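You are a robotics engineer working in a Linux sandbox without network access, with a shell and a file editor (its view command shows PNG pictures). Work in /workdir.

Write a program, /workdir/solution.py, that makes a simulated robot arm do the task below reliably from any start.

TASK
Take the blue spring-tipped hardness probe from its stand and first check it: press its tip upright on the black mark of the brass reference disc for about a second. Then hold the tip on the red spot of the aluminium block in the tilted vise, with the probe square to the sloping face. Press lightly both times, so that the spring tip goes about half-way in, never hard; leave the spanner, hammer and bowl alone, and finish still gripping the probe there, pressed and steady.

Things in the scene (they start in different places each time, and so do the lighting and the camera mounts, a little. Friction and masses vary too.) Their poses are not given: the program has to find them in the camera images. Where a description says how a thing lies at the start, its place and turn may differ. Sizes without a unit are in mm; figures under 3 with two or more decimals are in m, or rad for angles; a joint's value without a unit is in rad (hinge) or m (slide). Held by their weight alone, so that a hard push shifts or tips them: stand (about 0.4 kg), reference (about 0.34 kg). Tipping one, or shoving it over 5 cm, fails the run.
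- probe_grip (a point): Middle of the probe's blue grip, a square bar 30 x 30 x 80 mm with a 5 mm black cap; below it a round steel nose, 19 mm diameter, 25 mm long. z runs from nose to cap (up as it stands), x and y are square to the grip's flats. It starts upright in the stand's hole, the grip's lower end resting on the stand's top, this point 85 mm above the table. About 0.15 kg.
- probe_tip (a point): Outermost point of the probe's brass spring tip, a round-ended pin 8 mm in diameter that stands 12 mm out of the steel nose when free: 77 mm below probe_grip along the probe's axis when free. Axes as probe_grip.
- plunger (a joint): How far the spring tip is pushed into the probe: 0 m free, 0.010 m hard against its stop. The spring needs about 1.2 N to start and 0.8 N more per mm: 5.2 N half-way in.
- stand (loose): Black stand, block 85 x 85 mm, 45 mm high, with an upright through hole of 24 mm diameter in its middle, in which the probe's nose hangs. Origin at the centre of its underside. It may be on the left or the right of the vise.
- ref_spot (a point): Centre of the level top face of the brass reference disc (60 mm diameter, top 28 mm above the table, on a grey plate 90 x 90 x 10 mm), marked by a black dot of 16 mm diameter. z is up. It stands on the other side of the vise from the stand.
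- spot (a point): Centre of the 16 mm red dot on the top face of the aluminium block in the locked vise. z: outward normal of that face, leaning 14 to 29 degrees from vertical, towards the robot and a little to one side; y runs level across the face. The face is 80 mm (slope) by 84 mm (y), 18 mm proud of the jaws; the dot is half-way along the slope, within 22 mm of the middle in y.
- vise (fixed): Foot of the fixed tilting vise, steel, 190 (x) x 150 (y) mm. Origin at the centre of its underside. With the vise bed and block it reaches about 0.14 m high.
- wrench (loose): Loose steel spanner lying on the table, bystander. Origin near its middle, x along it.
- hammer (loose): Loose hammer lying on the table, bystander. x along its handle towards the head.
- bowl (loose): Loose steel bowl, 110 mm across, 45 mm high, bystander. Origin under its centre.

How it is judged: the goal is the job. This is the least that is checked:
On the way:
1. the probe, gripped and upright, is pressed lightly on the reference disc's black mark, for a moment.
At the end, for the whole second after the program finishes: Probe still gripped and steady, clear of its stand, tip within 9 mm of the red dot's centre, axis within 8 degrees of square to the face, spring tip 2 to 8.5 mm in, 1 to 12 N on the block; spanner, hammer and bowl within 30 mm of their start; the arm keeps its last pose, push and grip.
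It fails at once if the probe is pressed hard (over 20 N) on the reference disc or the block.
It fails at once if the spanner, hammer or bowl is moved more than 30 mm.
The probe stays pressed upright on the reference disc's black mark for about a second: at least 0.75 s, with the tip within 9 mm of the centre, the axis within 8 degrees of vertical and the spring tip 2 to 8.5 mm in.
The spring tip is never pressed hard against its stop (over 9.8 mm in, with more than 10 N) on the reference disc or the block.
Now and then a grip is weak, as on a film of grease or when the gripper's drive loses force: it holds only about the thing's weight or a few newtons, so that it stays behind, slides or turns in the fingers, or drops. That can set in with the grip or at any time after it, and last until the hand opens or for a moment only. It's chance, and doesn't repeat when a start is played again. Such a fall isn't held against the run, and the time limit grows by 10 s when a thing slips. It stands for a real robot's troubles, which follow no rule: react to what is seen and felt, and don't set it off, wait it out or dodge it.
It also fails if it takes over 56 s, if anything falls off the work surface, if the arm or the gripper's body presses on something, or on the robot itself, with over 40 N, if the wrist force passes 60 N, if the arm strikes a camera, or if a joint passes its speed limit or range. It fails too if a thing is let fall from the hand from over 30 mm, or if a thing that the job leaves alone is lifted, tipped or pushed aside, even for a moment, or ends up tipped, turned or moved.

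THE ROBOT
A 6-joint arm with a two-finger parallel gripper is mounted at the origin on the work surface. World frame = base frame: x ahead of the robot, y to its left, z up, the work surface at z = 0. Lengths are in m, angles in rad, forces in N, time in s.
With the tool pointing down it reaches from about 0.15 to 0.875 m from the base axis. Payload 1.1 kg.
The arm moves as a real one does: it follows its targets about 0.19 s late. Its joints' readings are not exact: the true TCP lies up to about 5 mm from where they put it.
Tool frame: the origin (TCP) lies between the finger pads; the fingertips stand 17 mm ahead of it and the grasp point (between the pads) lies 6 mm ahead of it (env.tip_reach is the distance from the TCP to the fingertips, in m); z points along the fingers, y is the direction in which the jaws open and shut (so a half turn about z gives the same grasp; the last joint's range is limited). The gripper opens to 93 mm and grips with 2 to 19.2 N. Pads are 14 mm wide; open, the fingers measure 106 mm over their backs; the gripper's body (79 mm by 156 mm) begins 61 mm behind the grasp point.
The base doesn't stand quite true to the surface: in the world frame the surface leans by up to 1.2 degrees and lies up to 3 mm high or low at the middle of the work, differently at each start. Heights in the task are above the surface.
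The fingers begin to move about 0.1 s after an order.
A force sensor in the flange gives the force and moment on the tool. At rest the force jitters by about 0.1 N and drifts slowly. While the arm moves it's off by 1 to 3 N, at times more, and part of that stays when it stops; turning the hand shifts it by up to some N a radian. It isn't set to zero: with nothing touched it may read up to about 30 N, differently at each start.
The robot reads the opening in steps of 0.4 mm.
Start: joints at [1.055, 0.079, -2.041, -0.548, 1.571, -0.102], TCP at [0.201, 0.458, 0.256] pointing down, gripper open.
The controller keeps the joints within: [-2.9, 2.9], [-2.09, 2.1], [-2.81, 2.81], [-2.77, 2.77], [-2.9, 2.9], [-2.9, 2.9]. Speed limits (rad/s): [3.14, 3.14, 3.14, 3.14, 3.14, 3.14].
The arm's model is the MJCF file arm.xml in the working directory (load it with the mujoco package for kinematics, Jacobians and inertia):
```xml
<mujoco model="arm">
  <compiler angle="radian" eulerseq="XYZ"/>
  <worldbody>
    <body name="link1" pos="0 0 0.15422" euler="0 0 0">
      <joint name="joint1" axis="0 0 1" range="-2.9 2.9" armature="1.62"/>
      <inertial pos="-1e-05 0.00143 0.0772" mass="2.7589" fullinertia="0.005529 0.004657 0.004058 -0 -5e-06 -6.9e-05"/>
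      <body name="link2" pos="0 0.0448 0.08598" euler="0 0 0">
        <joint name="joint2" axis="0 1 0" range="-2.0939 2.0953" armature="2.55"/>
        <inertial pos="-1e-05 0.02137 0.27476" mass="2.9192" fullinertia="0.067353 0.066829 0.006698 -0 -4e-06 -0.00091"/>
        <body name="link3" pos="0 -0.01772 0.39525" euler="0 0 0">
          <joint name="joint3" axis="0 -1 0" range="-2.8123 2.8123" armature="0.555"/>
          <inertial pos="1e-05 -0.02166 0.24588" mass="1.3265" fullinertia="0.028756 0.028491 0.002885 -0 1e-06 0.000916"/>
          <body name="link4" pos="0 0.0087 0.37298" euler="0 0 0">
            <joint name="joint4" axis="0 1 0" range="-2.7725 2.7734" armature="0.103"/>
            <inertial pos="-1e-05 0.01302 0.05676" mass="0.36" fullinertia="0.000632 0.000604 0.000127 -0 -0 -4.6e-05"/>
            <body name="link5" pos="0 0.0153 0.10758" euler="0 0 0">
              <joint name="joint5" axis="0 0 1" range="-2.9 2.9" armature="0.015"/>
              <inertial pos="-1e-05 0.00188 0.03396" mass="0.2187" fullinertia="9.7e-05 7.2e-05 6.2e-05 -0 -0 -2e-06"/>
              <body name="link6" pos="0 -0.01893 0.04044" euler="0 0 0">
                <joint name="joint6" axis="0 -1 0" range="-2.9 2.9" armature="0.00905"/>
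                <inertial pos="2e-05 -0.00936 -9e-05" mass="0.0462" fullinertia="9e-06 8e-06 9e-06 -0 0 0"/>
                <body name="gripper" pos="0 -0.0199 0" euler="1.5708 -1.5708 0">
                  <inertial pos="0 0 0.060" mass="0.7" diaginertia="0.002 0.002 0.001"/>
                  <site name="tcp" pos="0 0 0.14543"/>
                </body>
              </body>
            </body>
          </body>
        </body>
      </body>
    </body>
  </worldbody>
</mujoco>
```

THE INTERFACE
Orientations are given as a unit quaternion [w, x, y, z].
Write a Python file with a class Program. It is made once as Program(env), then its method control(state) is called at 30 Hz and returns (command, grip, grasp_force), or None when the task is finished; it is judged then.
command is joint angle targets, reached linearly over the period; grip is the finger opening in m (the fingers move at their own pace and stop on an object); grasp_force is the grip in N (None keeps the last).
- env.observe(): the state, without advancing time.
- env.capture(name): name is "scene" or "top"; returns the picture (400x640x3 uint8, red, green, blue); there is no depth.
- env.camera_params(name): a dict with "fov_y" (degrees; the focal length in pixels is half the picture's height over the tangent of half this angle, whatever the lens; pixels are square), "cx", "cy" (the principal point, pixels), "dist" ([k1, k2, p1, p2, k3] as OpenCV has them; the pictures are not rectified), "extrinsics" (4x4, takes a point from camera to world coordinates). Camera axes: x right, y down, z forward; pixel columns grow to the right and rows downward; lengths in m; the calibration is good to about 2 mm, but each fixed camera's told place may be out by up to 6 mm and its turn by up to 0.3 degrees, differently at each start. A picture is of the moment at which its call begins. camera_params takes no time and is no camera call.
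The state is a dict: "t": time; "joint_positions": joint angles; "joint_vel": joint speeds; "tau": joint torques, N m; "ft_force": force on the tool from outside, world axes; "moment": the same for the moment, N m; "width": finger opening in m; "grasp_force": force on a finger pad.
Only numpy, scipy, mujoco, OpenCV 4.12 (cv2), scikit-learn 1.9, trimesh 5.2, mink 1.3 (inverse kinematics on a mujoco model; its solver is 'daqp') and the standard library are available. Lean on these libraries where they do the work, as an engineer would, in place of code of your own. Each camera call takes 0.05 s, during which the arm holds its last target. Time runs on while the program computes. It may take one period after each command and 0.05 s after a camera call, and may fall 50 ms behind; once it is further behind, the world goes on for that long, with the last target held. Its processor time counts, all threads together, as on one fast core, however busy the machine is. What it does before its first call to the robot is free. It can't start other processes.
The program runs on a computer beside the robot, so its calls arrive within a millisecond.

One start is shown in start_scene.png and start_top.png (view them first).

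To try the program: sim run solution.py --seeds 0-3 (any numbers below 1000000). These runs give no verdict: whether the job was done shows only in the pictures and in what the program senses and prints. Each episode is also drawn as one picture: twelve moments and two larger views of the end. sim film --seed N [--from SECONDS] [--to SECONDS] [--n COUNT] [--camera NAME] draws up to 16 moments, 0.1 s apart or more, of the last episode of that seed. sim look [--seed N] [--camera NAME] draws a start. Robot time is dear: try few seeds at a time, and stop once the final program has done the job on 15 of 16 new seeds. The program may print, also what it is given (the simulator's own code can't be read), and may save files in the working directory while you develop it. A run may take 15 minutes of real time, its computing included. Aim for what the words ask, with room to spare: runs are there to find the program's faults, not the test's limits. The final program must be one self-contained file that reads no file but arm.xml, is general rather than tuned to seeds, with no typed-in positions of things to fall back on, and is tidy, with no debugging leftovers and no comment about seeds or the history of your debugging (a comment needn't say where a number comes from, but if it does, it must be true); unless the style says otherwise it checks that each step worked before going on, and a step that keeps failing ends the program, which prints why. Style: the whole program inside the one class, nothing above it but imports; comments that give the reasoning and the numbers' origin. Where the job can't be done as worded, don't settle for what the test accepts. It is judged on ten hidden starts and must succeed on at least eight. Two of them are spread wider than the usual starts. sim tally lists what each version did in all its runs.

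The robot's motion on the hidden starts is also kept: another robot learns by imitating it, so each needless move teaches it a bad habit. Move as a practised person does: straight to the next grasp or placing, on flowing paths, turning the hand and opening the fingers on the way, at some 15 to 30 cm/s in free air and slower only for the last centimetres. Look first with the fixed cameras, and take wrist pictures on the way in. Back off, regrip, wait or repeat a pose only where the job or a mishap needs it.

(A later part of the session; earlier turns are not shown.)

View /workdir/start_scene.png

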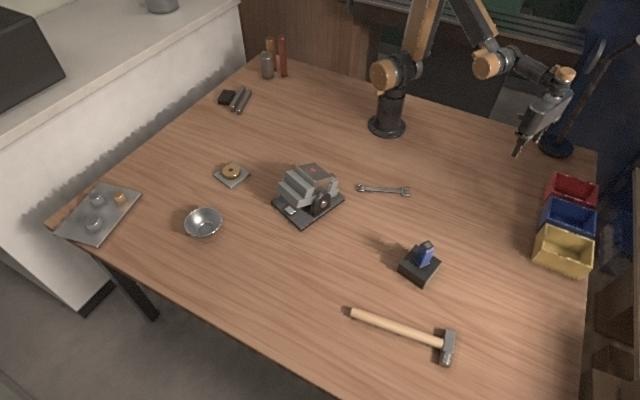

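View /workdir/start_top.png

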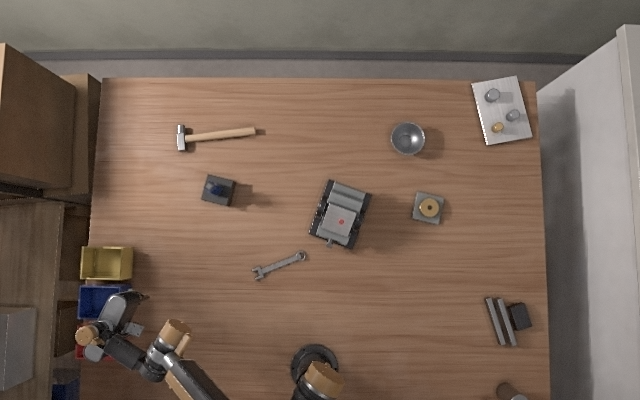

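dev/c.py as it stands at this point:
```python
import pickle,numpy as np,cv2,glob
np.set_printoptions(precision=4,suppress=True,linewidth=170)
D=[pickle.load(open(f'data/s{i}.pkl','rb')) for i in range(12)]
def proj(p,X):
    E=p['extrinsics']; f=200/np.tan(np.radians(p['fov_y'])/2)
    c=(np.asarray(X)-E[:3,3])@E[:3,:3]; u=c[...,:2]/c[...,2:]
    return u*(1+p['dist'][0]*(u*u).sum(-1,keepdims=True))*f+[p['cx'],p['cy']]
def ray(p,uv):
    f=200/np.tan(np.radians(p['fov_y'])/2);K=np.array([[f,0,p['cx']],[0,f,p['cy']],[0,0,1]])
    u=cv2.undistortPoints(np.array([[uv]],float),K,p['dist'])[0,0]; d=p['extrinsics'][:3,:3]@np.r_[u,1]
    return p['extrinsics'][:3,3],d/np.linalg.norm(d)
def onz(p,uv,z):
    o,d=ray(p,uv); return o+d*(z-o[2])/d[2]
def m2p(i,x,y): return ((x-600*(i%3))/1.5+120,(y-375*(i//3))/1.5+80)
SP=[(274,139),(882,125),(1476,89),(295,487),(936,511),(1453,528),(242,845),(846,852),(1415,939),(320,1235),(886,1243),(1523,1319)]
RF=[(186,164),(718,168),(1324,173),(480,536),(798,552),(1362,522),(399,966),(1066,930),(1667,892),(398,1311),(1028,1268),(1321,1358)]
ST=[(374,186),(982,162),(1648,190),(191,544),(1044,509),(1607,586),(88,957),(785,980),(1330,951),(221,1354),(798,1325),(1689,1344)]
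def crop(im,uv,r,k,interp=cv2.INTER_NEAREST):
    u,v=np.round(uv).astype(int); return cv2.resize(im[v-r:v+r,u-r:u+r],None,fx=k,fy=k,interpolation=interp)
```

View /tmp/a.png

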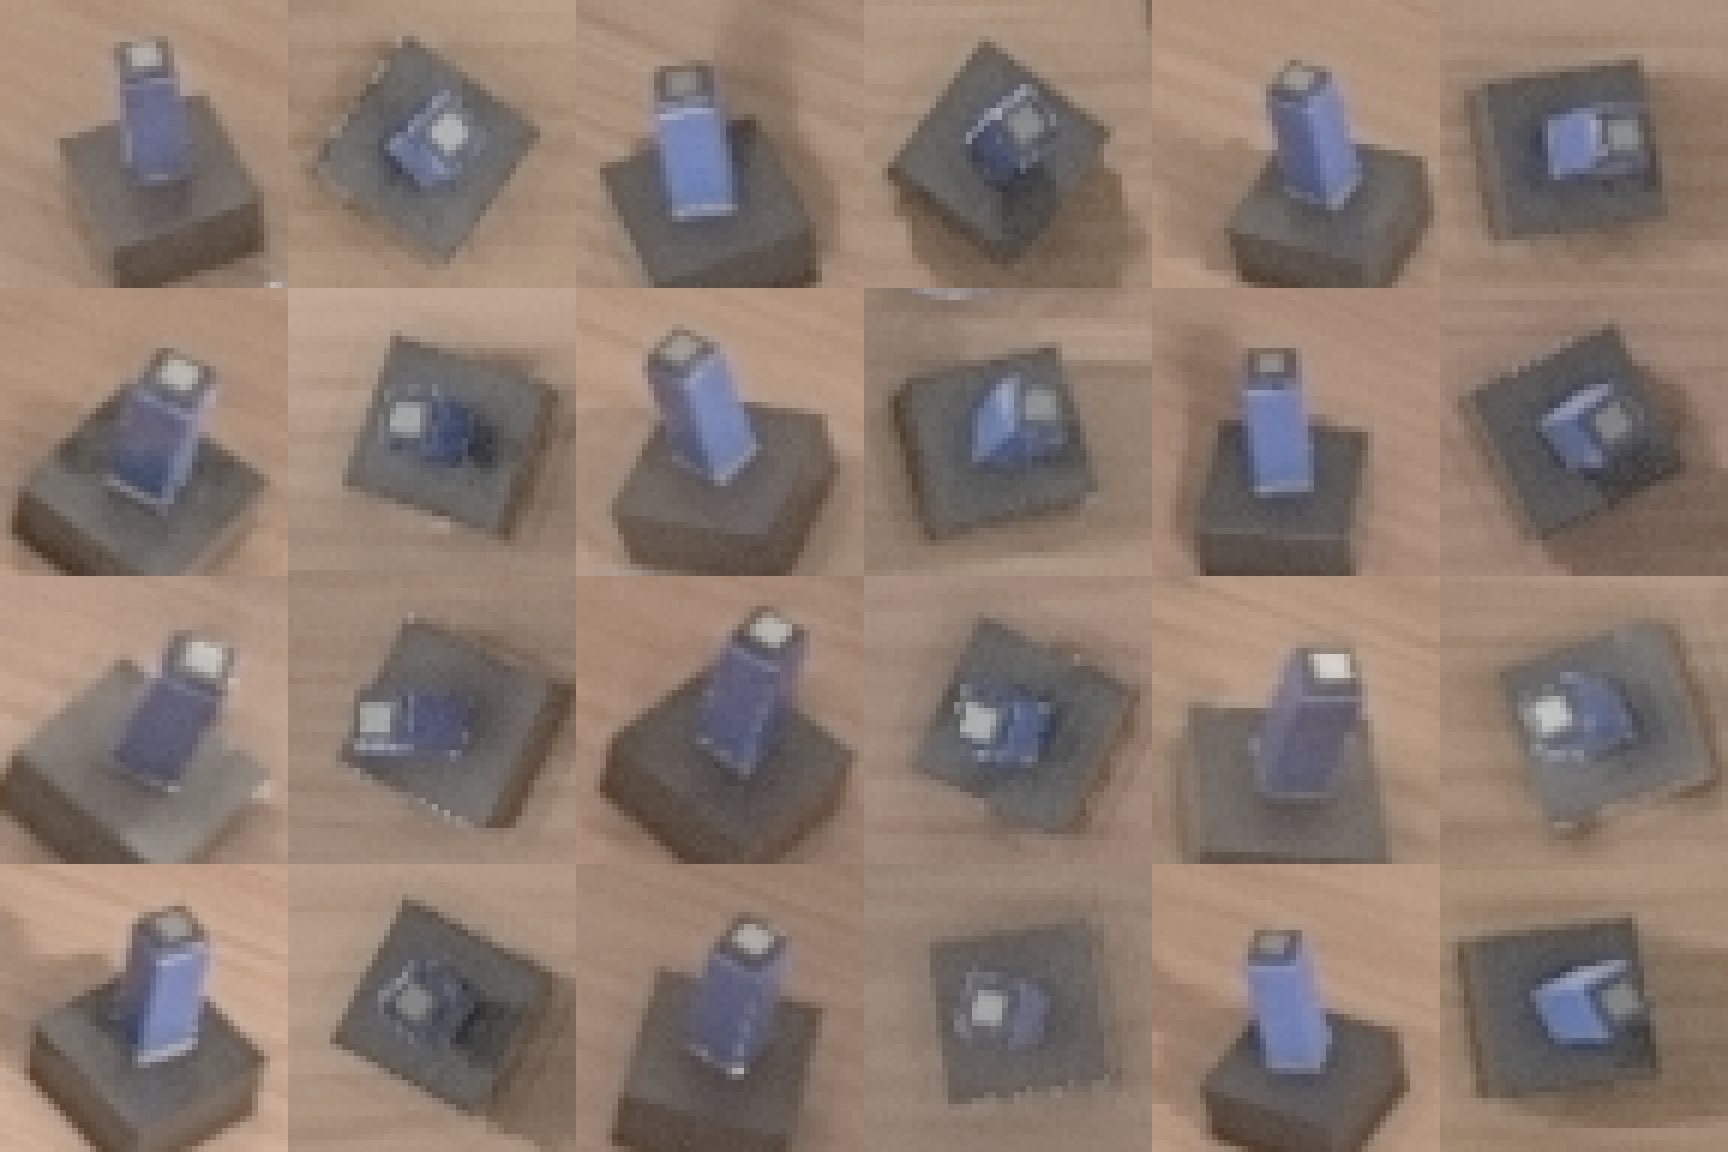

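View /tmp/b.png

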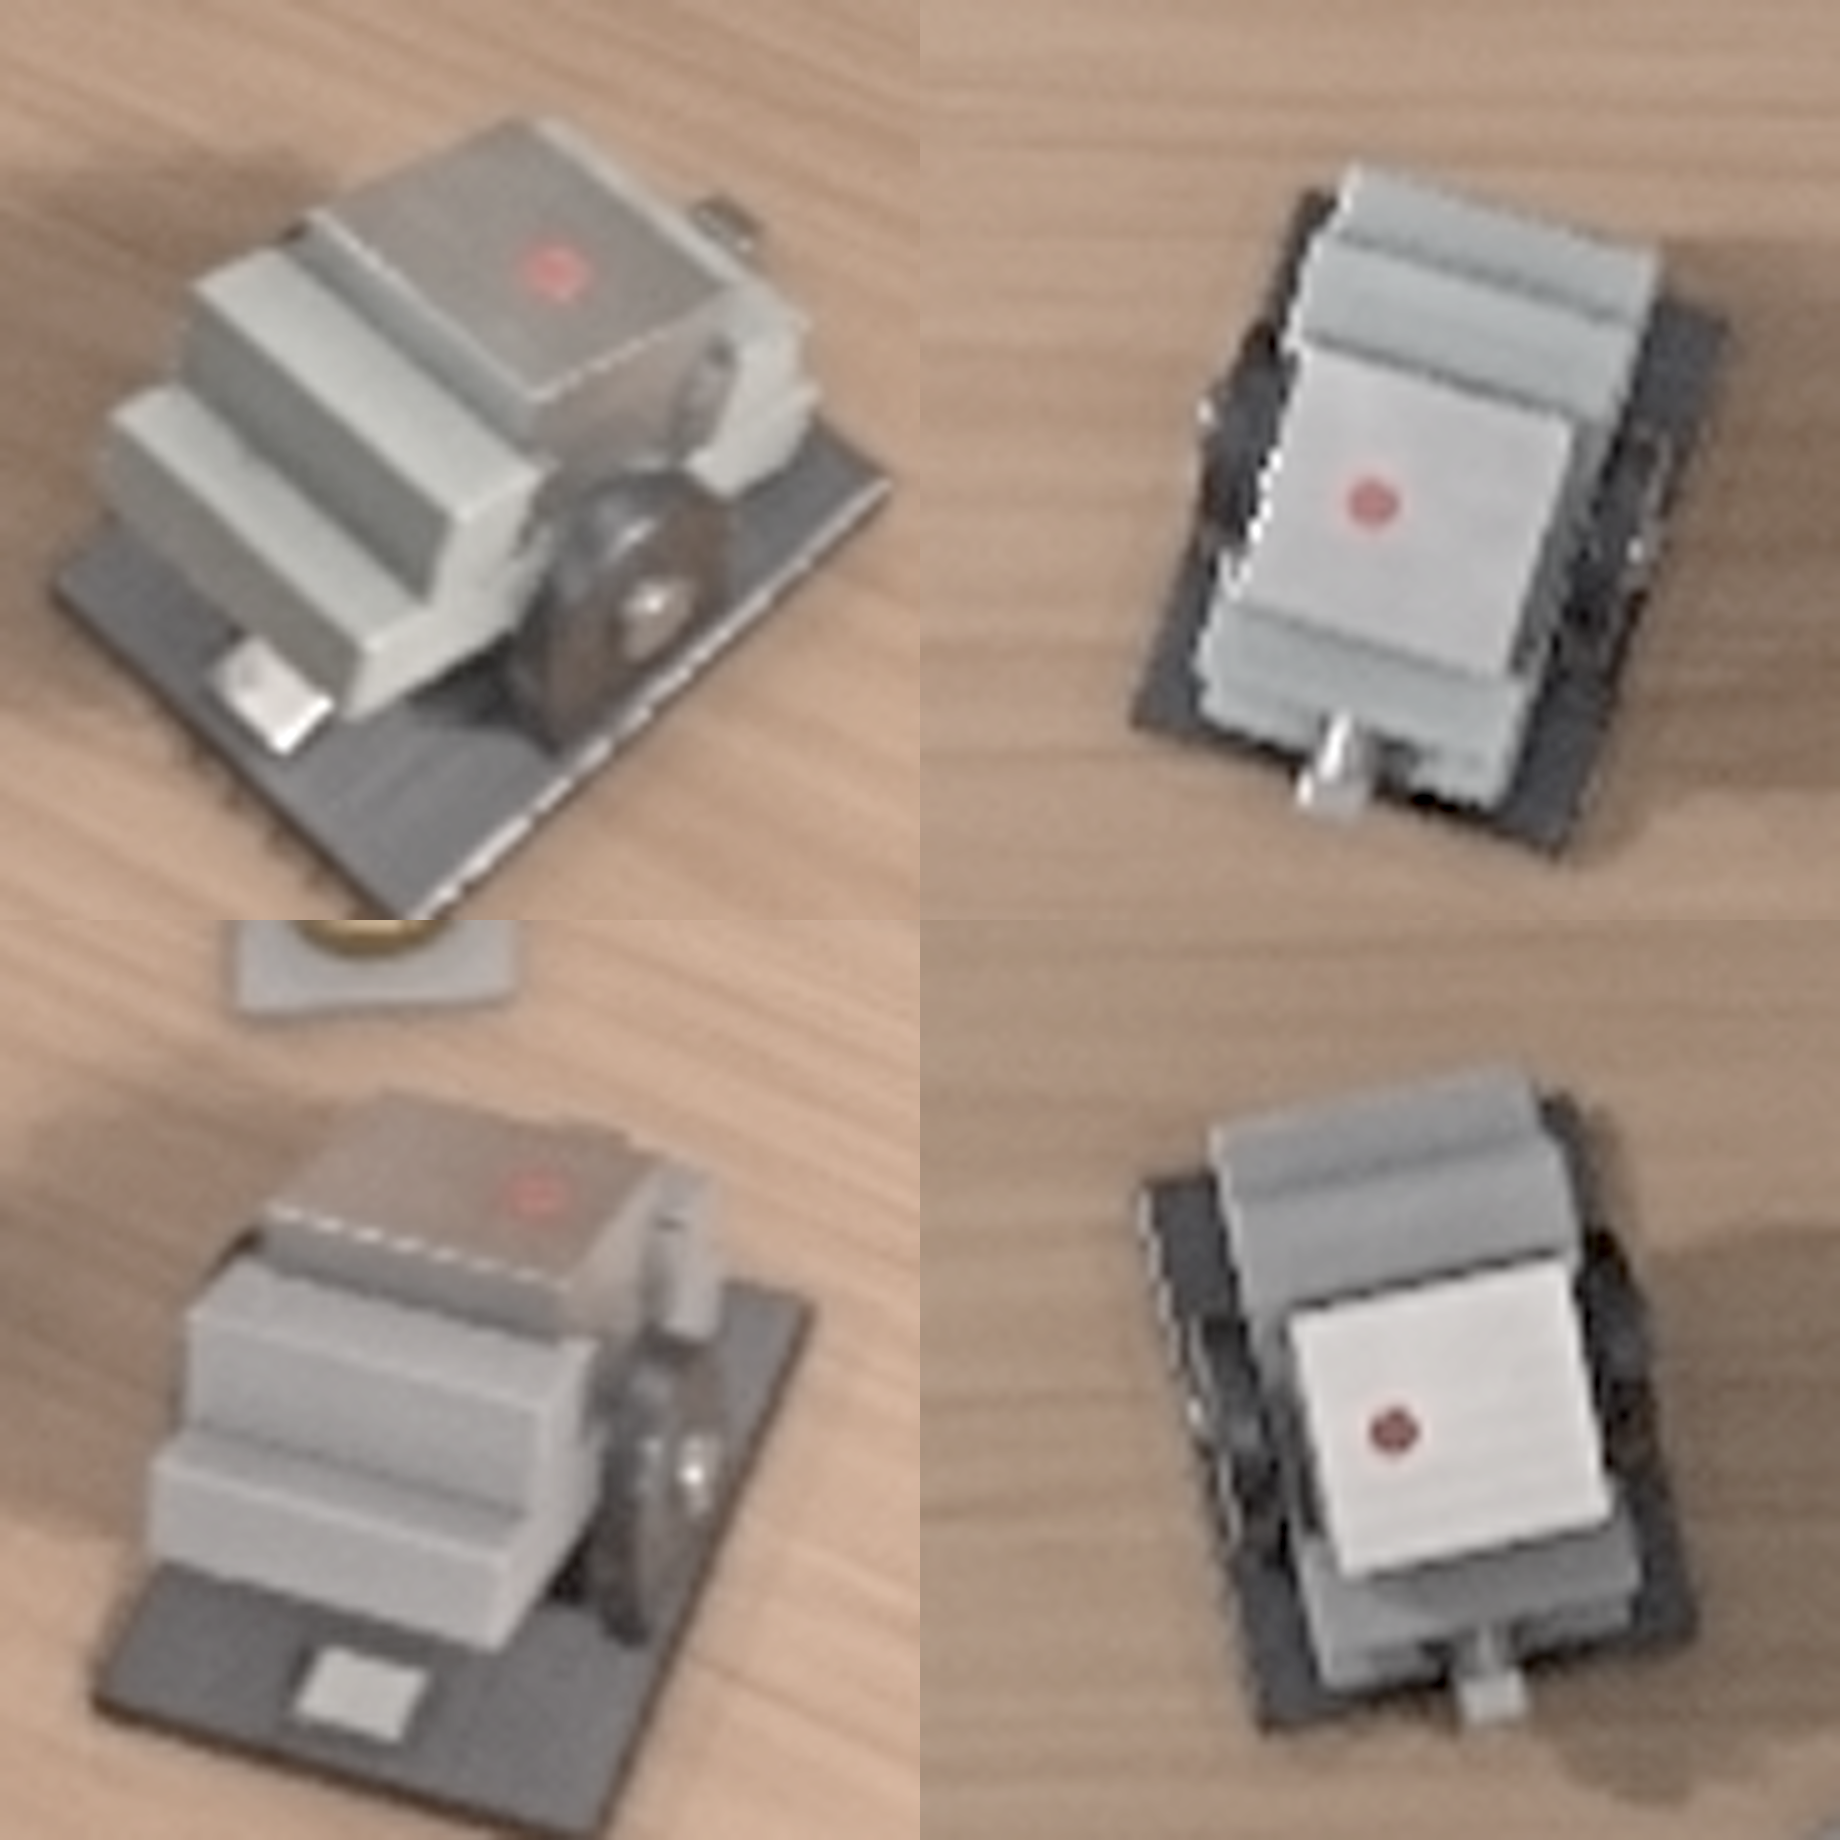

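```bash
cd /workdir; cat > dev/measure.py <<'E'
import sys;sys.path.insert(0,'dev')
from c import *
from scipy.optimize import least_squares
from scipy.spatial.transform import Rotation as Ro
obs={(2,'scene'):[('B',1,1,535,390),('B',1,-1,315,215),('B',-1,1,735,285),('B',-1,-1,515,120),('J',1,1,460,515),('J',1,-1,195,287),('j',1,1,425,605),('j',1,-1,175,385),('E',1,1,362,645),('E',1,-1,110,415),('e',1,1,340,720),('F',1,-1,52,580),('F',-1,1,888,480),('D',0,0,556,272)],
(2,'top'):[('B',1,1,1300,345),('B',1,-1,1575,420),('B',-1,-1,1505,678),('B',-1,1,1235,600),('E',1,1,1352,168),('E',1,-1,1660,255),('J',1,1,1320,232),('J',1,-1,1640,320),('F',-1,1,1130,720),('F',-1,-1,1562,850),('F',1,-1,1730,320),('F',1,1,1305,190),('J',-1,1,1200,660),('J',-1,-1,1515,750),('E',-1,-1,1495,805),('D',0,0,1372,503)],
(9,'scene'):[('B',1,1,570,1285),('B',1,-1,268,1212),('B',-1,1,665,1160),('B',-1,-1,385,1092),('J',1,1,545,1400),('J',1,-1,190,1312),('j',1,1,530,1515),('j',1,-1,190,1430),('E',1,1,510,1555),('E',1,-1,155,1465),('e',1,1,497,1648),('e',1,-1,150,1555),('F',1,-1,92,1690),('F',-1,1,812,1298),('D',0,0,538,1195)],
(9,'top'):[('B',1,1,1290,1320),('B',1,-1,1565,1262),('B',-1,-1,1612,1518),('B',-1,1,1342,1575),('E',1,1,1212,1130),('E',1,-1,1522,1066),('F',1,1,1138,1185),('F',-1,1,1262,1730),('F',-1,-1,1698,1635),('J',-1,-1,1640,1585),('J',-1,1,1318,1650),('E',-1,1,1330,1688),('D',0,0,1394,1431)]}
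names='jx jx2 jw jz ex ex2 ew ez ez2 fz'.split(); g0=[.064,.064,.05,.018,.085,.085,.05,.05,.075,.012]
def res(p):
    g=dict(zip(names,p));r=[(g['jz']-.018)*1e3,(g['fz']-.012)*1e3]
    for k,i in enumerate((2,9)):
        x,y,z,yaw,t,cx,cz,dy,ou,ov=p[10+10*k:20+10*k];d=D[i];r+=[z*300,ou*.1,ov*.1]
        s=onz(d['top_p'],m2p(i,*SP[i]),.13)+[.03,0,-.06]
        for n in('scene','top'):
            o=np.round(proj(d[n+'_p'],s))-46
            for c,a,b,u,v in obs[i,n]:
                jx=g['jx'] if a>0 else -g['jx2'];ex=g['ex'] if a>0 else -g['ex2']
                P={'B':[a*.04,b*.042,0],'J':[jx,b*g['jw'],-g['jz']],'j':[jx,b*g['jw'],-g['ez']],'E':[ex,b*g['ew'],-g['ez']],'e':[ex,b*g['ew'],-g['ez2']],'D':[0,dy,0],'F':[a*.095,b*.075,g['fz']]}[c]
                if c!='F':P=Ro.from_euler('y',-t).apply(P)+[cx,0,cz]
                P=Ro.from_euler('z',yaw).apply(P)+[x,y,z]
                r+=list(proj(d[n+'_p'],P)+(np.array([ou,ov]) if n=='scene' else 0)-((np.array([u,v])%920+.5)/10-.5+o))
    return np.array(r)
s=least_squares(res,g0+[.6,0,0,-.3,.35,-.02,.13,0,0,0]+[.55,0,0,.2,.35,-.02,.13,0,0,0])
print(dict(zip(names,s.x.round(4))));print(s.x[10:].reshape(2,-1),s.fun.std())
E
python dev/measure.py
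```

```text
{'jx': np.float64(0.0696), 'jx2': np.float64(0.0667), 'jw': np.float64(0.0487), 'jz': np.float64(0.0179), 'ex': np.float64(0.0899), 'ex2': np.float64(0.091), 'ew': np.float64(0.0481), 'ez': np.float64(0.0518), 'ez2': np.float64(0.079), 'fz': np.float64(0.0118)}
[[ 0.7137  0.0089 -0.0011 -0.2794  0.4077 -0.0274  0.123   0.0101  4.3469 -1.2461]
 [ 0.686  -0.0698 -0.0008  0.2027  0.45   -0.0285  0.1168  0.0177  2.8826 -2.2985]] 0.4955386679002561
```

```bash
cd /workdir; cat > dev/vis.py <<'E'
import itertools
import cv2, numpy as np
from scipy.spatial.transform import Rotation

class V:
    CAMERAS=("scene","top")
    PIVOT_HEIGHT,FACE_RADIUS=0.060,0.068
    VISE_FOOT=((-.095,-.075,0),(.095,.075,.012))
    VISE_BED=(((-.04,-.042,-.052),(.04,.042,0)),((.04,-.048,-.052),(.069,.048,-.018)),((-.067,-.048,-.052),(-.04,.048,-.018)),((-.09,-.048,-.079),(.09,.048,-.052)))
    GRIP=((-.015,-.015,-.04),(.015,.015,.04))
    CAP=((-.014,-.014,.04),(.014,.014,.045))
    LABEL=((-.009,-.009,.045),(.009,.009,.0451))
    def __init__(s,params):
        s.cams=params; s.rng=np.random.default_rng(0)
    @staticmethod
    def pose(p=(0,0,0),r=(0,0,0)):
        T=np.eye(4);T[:3,:3]=cv2.Rodrigues(np.array(r,float))[0];T[:3,3]=p;return T
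    @staticmethod
    def apply(T,P): return np.asarray(P)@T[:3,:3].T+T[:3,3]
    def cam_pose(s,n): return s.cams[n]['extrinsics']
    def project(s,n,X):
        p=s.cams[n];E=s.cam_pose(n);f=200/np.tan(np.radians(p['fov_y'])/2)
        c=(np.asarray(X)-E[:3,3])@E[:3,:3]; u=c[...,:2]/c[...,2:]
        return u*(1+p['dist'][0]*(u*u).sum(-1,keepdims=True))*f+[p['cx'],p['cy']]
    @staticmethod
    def ring(r):
        return cv2.circle(np.zeros((2*r+1,2*r+1),np.uint8),(r,r),r,1,1)
    def hidden(s,n,P,solids):
        eye=s.cam_pose(n)[:3,3];out=np.zeros(len(P),bool)
        for T,box in solids:
            Ti=np.linalg.inv(T);p=s.apply(Ti,P);d=s.apply(Ti,eye)-p
            t=(np.array(box)[:,None]+[[[2e-5]],[[-2e-5]]]-p)/d
            out|=np.maximum(t.min(0).max(1),0)<t.max(0).min(1)
        return out
    @staticmethod
    def box_edges(box,step):
        lo,hi=np.array(box);rows=[]
        for k in range(3):
            i,j=(k+1)%3,(k+2)%3;m=int((hi[k]-lo[k])/step)
            for a,b in itertools.product((0,1),repeat=2):
                r=np.zeros((m,4,3))
                r[:,0,k]=lo[k]+(np.arange(m)+.5)/max(m,1)*(hi[k]-lo[k]);r[:,0,i]=box[a][i];r[:,0,j]=box[b][j]
                r[:,1,k]=1;r[:,2,i]=2*a-1;r[:,3,j]=2*b-1
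                rows.append(r)
        return np.concatenate(rows)
    def profiles(s,lab,px,nrm,reach):
        o=np.arange(-reach-.75,reach+.76,.25)
        m=(px[:,None]+o[:,None]*nrm[:,None]).astype(np.float32)
        v=cv2.remap(lab,m,None,cv2.INTER_CUBIC,borderMode=cv2.BORDER_REPLICATE)
        return v[:,6:]-v[:,:-6]
    def fit(s,views,model,guess,spread,step,reach=4,blockers=(),rounds=7):
        guess=np.array(guess,float);spread=np.array(spread,float)
        S=[];J=[];s.dbg={n:[] for n in views}
        for n,lab in views.items():
            parts=model(guess,n);moved=[model(guess+.01*d,n) for d in np.diag(spread)]
            eye=s.cam_pose(n)[:3,3]
            for k,(T,box) in enumerate(parts):
                e=s.box_edges(box,step);P=s.apply(T,e[:,0])
                keep=~s.hidden(n,P,[*parts,*blockers])
                if box is s.LABEL: keep&=e[:,0,2]>box[0][2]
                e,P=e[keep],P[keep]
                if not len(e):continue
                px=s.project(n,P);t=s.project(n,s.apply(T,e[:,0]+1e-3*e[:,1]))-px
                nr=t[:,::-1]*[1,-1]/np.linalg.norm(t,axis=1,keepdims=True)
                g=s.profiles(lab,px,nr,reach)
                st=np.linalg.norm(g,axis=2)
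                if box in (s.GRIP,s.LABEL):
                    seen=np.einsum('nfk,nk->nf',e[:,2:]@T[:3,:3].T,eye-P)>0
                    seen&=(e[:,2:,2]>0)==(box is s.LABEL)
                    inward=-(seen[:,::-1,None]*e[:,2:]).sum(1)
                    sign=np.sign(((s.project(n,s.apply(T,e[:,0]+1e-3*inward))-px)*nr).sum(1))
                    c=sign[:,None]*(g[...,0] if box is s.LABEL else -g[...,2])
                    rim=seen.sum(1)==1
                    st=np.where(rim[:,None],s.W*np.maximum(c,0)/(np.abs(c)+20)+s.W2*st/(st+10),.5*st/(st+10))
                else: st=st/(st+10)
                S.append(st);s.dbg[n].append(px)
                J.append(np.array([((s.project(n,s.apply(m[k][0],e[:,0]))-px)*nr).sum(1)*100 for m in moved]))
        S=np.concatenate(S);J=np.concatenate(J,1);N,W=S.shape
        S[:,[0,-1]]=np.median(S)
        def score(z):
            i=np.clip(np.rint((z@J+reach)*4),0,W-1).astype(int)
            return S.ravel()[i+np.arange(N)*W].mean(-1)
        mu=np.zeros(len(guess));C=np.eye(len(guess))
        for _ in range(rounds):
            z=s.rng.multivariate_normal(mu,C,400,method='cholesky')
            el=z[np.argsort(score(z)-.002*(z*z).sum(1))[-30:]]
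            C=.75*np.cov(el.T)+.1*C+1e-8*np.eye(len(mu));mu=el.mean(0)
        return guess+mu*spread,score(mu)
E
cat > dev/t1.py <<'E'
import sys,time;sys.path.insert(0,'dev')
from c import *
from vis import V
V.W=2;V.W2=.3
def centroid(m,uv,r):
    uv=np.array(uv,float)
    for _ in range(4):
        w=cv2.getRectSubPix(np.ascontiguousarray(m),(2*r+1,2*r+1),tuple(uv));y,x=np.mgrid[-r:r+1,-r:r+1];R=np.hypot(x,y)
        bg=np.median(w[(R>r-1)&(R<=r)]);w=np.clip(w-bg-.25*(w[R<2].max()-bg),0,None)*(R<=r)
        uv+=[(w*x).sum()/w.sum(),(w*y).sum()/w.sum()]
    return uv
def peak(m,uv,r):
    u,v=np.round(uv).astype(int);w=m[v-r:v+r+1,u-r:u+r+1];j,i=np.unravel_index(w.argmax(),w.shape);return np.array([u-r+i,v-r+j]),w.max()
def draw(im,c,r,k,pts):
    o=crop((255*(im/255.)**.7).astype(np.uint8),c,r,k,cv2.INTER_CUBIC).copy()
    for p in np.concatenate(pts): cv2.circle(o,tuple(np.round((p-np.round(c)+r+.5)*k-.5).astype(int)),1,(255,255,0),-1)
    return o
A=[];B=[]
for i,d in enumerate(D):
    v=V({n:d[n+'_p'] for n in V.CAMERAS});lab={n:cv2.cvtColor(d[n][0].astype(np.float32)/255,cv2.COLOR_RGB2Lab) for n in V.CAMERAS}
    red={};blk={}
    for n in lab:
        L,a,b=cv2.split(cv2.GaussianBlur(lab[n],(0,0),.8))
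        red[n]=a-cv2.dilate(a,v.ring(5));rg=v.ring(6 if n=='top' else 4)
        blk[n]=np.minimum(cv2.erode(L,rg)-L,2*cv2.erode(b-a,rg))
    out=[]
    for m in(red,blk):
        mm=m['top'].copy();mm[:70]=0;mm[320:]=0;mm[:,:140]=0;mm[:,500:]=0
        _,mx,_,uv=cv2.minMaxLoc(mm);cv2.circle(mm,uv,8,0,-1);out.append(uv);print('%.1f/%.1f'%(mx,mm.max()),end=' ')
    rt=centroid(lab['top'][...,1],out[0],5);bt=centroid(-lab['top'][...,0],out[1],6)
    R=onz(d['top_p'],bt,.028);u,m=peak(blk['scene'],proj(d['scene_p'],R),10);bs=centroid(-lab['scene'][...,0],u,4);off=bs-proj(d['scene_p'],R)
    S=onz(d['top_p'],rt,.123);u,m2=peak(red['scene'],proj(d['scene_p'],S)+off,6);rs=centroid(lab['scene'][...,1],u,4)
    print(i,'%.1f %.1f'%(m,m2),R,S,off,rs-proj(d['scene_p'],S))
    anchor={'top':S};o,dd=ray(d['scene_p'],rs);anchor['scene']=o+dd*((S-o)@dd)
    def vise(p,n):
        yaw,t,dy=p[:3];sh=p[3:5] if n=='top' else p[5:7]
        bed=v.pose(anchor[n]+v.cam_pose(n)[:3,:2]@sh,(0,0,yaw))@v.pose((0,-dy,0),(0,-t,0))
        foot=bed@v.pose((0,0,-v.FACE_RADIUS),(0,t,0))@v.pose((p[7],0,p[8]-v.PIVOT_HEIGHT))
        return [(foot,v.VISE_FOOT)]+[(bed,b) for b in v.VISE_BED]
    t0=time.time()
    c=[v.fit(lab,vise,[y,.375,0,0,0,0,0,0,0],[.1,.08,.014]+[1e-4]*6,.01,reach=12) for y in np.arange(-.6,.61,.2)]
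    p,sc=max(c,key=lambda a:a[1]);p0=p
    for _ in range(3):p,sc=v.fit(lab,vise,p,[.02,.03,.002]+[.0015]*4+[.003,.003],.006,rounds=12)
    print('   vise',np.round([a[1] for a in c],2),np.degrees(p0[:2]).round(1),np.degrees(p[:2]).round(1),(p[2:]*1e3).round(1),round(sc,2),round(time.time()-t0,2))
    A.append(np.hstack([draw(d[n][0],v.project(n,anchor[n]+[.03,0,-.06]),50,3,v.dbg[n]) for n in lab]))
    m=(lab['scene'][...,2]<-8).astype(np.uint8);k,l,st,ce=cv2.connectedComponentsWithStats(m)
    cand=[(st[j,4],onz(d['scene_p'],ce[j],.08)) for j in range(1,k)];cand=[c for c in cand if .2<c[1][0]<.9 and abs(c[1][1])<.55];P=max(cand,key=lambda c:c[0])[1]
    anchor={'scene':P+[0,0,.005],'top':onz(d['scene_p'],proj(d['scene_p'],P)-off,.08)+[0,0,.005]}
    def probe(p,n):
        T=v.pose(anchor[n]+[p[1],p[2],0]+(n=='top')*np.array([p[3],p[4],0]),(0,0,p[0]));return [(T,b) for b in(v.GRIP,v.CAP,v.LABEL)]
    t0=time.time();c=[]
    for y in np.radians([-45,-22,0,22]):
        p,sc=v.fit(lab,probe,[y,0,0,0,0],[.2,.008,.006,.002,.002],.003,reach=8)
        c.append(v.fit(lab,probe,p,[.15,.002,.002,.002,.002],.003))
    p,sc=max(c,key=lambda a:a[1]);p,sc=v.fit(lab,probe,p,[.1,.001,.001,.001,.001],.003)
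    print('   probe',[int(c[0]) for c in cand],[(round(np.degrees(a[0][0])),round(float(a[1]),2)) for a in c],np.degrees(p[0]).round(1),(p[1:]*1e3).round(1),round(time.time()-t0,2))
    B.append(np.hstack([draw(d[n][0],v.project(n,anchor[n]),21,7,v.dbg[n]) for n in lab]))
    print('   single',[round(np.degrees(v.fit({n:lab[n]},probe,p,[.15,.001,.001,.001,.001],.003)[0][0]),1) for n in lab])
for n,T in(('a',A),('b',B)):cv2.imwrite(f'/tmp/{n}.png',np.vstack([np.hstack(T[i:i+3]) for i in range(0,12,3)])[...,::-1])
E
OMP_NUM_THREADS=1 python dev/t1.py
```

View /tmp/a.png

View /tmp/b.png

```text
13.6/1.1 39.7/4.8 0 20.2 9.0 [0.5507 0.2135 0.028 ] [0.5869 0.0263 0.123 ] [ 1.4557 -5.3006] [ 1.4112 -3.9844]
   vise [0.36 0.43 0.4  0.32 0.25 0.26 0.26] [-18.9  23.7] [-19.7  22.2] [18.5  0.4  0.6 -0.1  0.5  5.6  0.9] 0.46 0.33
   probe [135] [(-47, 0.49), (-45, 0.47), (29, 0.42), (32, 0.43)] -46.2 [-4.  -5.2 -2.1 -1.3] 0.18
   single [np.float64(-48.4), np.float64(-44.2)]
12.6/2.0 28.8/7.1 1 14.7 10.1 [0.5432 0.3798 0.028 ] [0.6127 0.0233 0.123 ] [-4.8194  1.1644] [-4.7712  1.4247]
   vise [0.29 0.29 0.31 0.41 0.52 0.52 0.4 ] [18.2 18.9] [18.3 20.4] [-4.1  0.5  1.8 -0.4 -0.1 -1.5 -0.3] 0.55 0.36
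   probe [228] [(-50, 0.51), (-40, 0.46), (34, 0.45), (35, 0.45)] -50.7 [-6.4 -5.   3.4 -5.4] 0.15
   single [np.float64(-55.2), np.float64(-49.7)]
12.7/2.3 47.0/9.0 2 20.5 13.0 [0.5254 0.3497 0.028 ] [0.6893 0.0267 0.123 ] [ 2.059  -2.9079] [ 3.8138 -1.0107]
   vise [0.41 0.51 0.52 0.43 0.32 0.31 0.3 ] [-16.4  21.8] [-16.6  21.2] [ 9.   0.2  0.5 -0.6  0.6  3.4  0.9] 0.56 0.37
   probe [206] [(-56, 0.43), (-22, 0.4), (5, 0.46), (33, 0.44)] 4.6 [ -8.9 -13.2  -4.   -6. ] 0.19
   single [np.float64(1.9), np.float64(0.5)]
14.1/1.3 31.5/10.5 3 18.2 12.1 [ 0.5414 -0.3807  0.028 ] [0.619  0.0149 0.123 ] [1.0727 1.7088] [1.3668 0.1329]
   vise [0.29 0.32 0.43 0.53 0.5  0.38 0.32] [ 3.6 15.9] [ 3.4 15.1] [-2.1  1.1 -0.2  0.5  0.9  1.5  0.6] 0.55 0.36
   probe [172] [(-22, 0.4), (-11, 0.44), (-10, 0.44), (7, 0.41)] -9.5 [-4.  -1.1  0.4  0.8] 0.18
   single [np.float64(-11.2), np.float64(-7.8)]
13.2/1.4 33.8/10.0 4 18.3 9.9 [0.5239 0.2181 0.028 ] [ 0.5982 -0.0717  0.123 ] [-0.24   -3.3148] [-0.971  -2.6105]
   vise [0.4  0.49 0.5  0.4  0.31 0.29 0.29] [-16.1  21.8] [-16.8  19.9] [-5.3  0.2  0.7 -0.7  0.9  4.6  1. ] 0.53 0.39
   probe [200] [(-42, 0.44), (-1, 0.49), (-2, 0.5), (0, 0.49)] -1.1 [-0.9 -6.9 -0.3  0.9] 0.16
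   single [np.float64(-5.2), np.float64(0.6)]
13.7/1.7 39.7/3.8 5 32.7 11.0 [0.5778 0.2672 0.028 ] [0.548  0.0677 0.123 ] [-0.9551 -1.9051] [-1.2765 -1.6958]
   vise [0.3  0.4  0.49 0.48 0.35 0.3  0.27] [-8.6 14. ] [-8.8 14.4] [-6.8  0.6 -0.5 -0.6  1.5 -0.6  1. ] 0.51 0.38
   probe [209] [(-55, 0.49), (-50, 0.46), (30, 0.46), (34, 0.47)] -55.2 [-7.  -3.9 -4.2  1.3] 0.18
   single [np.float64(-53.9), np.float64(-56.5)]
11.5/1.4 31.5/4.1 6 16.4 11.9 [ 0.4443 -0.2324  0.028 ] [0.677  0.0901 0.123 ] [-0.6586  0.7822] [-0.6803  2.5288]
   vise [0.28 0.35 0.44 0.45 0.37 0.29 0.28] [-4.5 24.2] [-4.9 25.6] [ 5.   0.6 -1.3  0.   0.9  1.7  0. ] 0.49 0.37
   probe [132] [(-7, 0.43), (-5, 0.43), (-2, 0.47), (0, 0.45)] -4.1 [-2.8 -0.9  2.4 -0.2] 0.17
   single [np.float64(-3.1), np.float64(-6.7)]
13.0/1.3 35.6/9.6 7 23.1 12.3 [ 0.5209 -0.3457  0.028 ] [0.6539 0.1082 0.123 ] [ 2.7386 -0.9285] [ 2.9226 -3.4398]
   vise [0.28 0.37 0.42 0.37 0.29 0.27 0.25] [-10.4  17.8] [-10.9  17.9] [15.1  1.  -0.3 -0.3  1.5  2.7 -1.1] 0.47 0.38
   probe [185] [(-16, 0.45), (-14, 0.46), (-11, 0.48), (4, 0.43)] -14.4 [-3.2  0.1  5.1  0.8] 0.16
   single [np.float64(-13.9), np.float64(-16.5)]
15.8/1.5 34.5/4.8 8 21.5 7.3 [ 0.6    -0.3916  0.028 ] [0.4795 0.1327 0.123 ] [-0.34    1.7577] [-0.1652  2.8246]
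   vise [0.27 0.27 0.32 0.4  0.49 0.43 0.33] [11.1 26.9] [11. 26.] [-5.5  0.  -1.5 -0.3  1.2  1.1  2.2] 0.5 0.35
   probe [118] [(-65, 0.43), (-24, 0.38), (22, 0.43), (27, 0.43)] 23.0 [-3.4  3.5 -3.7 -0.3] 0.17
   single [np.float64(26.1), np.float64(21.5)]
9.1/0.5 29.2/6.6 9 25.2 7.9 [ 0.5033 -0.2241  0.028 ] [ 0.6537 -0.0575  0.123 ] [ 2.126  -1.2895] [ 2.4706 -0.9669]
   vise [0.27 0.29 0.34 0.47 0.47 0.42 0.33] [11.4 21.9] [11.6 23.1] [17.8 -0.2  0.9 -0.5  0.7  0.7  4.5] 0.52 0.41
   probe [195] [(-36, 0.4), (-33, 0.4), (16, 0.36), (49, 0.39)] -33.4 [-0.8 -6.6  0.6  2.2] 0.17
   single [np.float64(-33.8), np.float64(-31.1)]
11.7/0.9 37.2/5.8 10 22.2 9.0 [ 0.575  -0.2968  0.028 ] [0.6064 0.0043 0.123 ] [0.8533 1.1872] [1.4677 0.9617]
   vise [0.3  0.4  0.45 0.36 0.27 0.26 0.26] [-14.   20.1] [-14.1  19. ] [-16.2   0.4   1.1  -0.2   1.1   2.    2.1] 0.48 0.4
   probe [163] [(-18, 0.39), (-17, 0.4), (-10, 0.41), (-1, 0.39)] -11.3 [-1.2 -0.2  4.9  0.4] 0.18
   single [np.float64(-5.4), np.float64(-16.5)]
13.8/3.0 38.9/7.8 11 15.6 9.5 [0.3974 0.3797 0.028 ] [ 0.4719 -0.0469  0.123 ] [-1.6212  1.6643] [-1.5182  0.5733]
   vise [0.4  0.48 0.47 0.37 0.3  0.27 0.27] [-19.7  16.5] [-19.2  15. ] [18.8 -1.2  0.5 -1.4  0.2  3.6  0.5] 0.53 0.39
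   probe [223] [(-61, 0.55), (-27, 0.49), (0, 0.49), (28, 0.55)] -61.7 [ 0.4  1.1  3.1 -0. ] 0.17
   single [np.float64(-60.0), np.float64(-63.5)]
```

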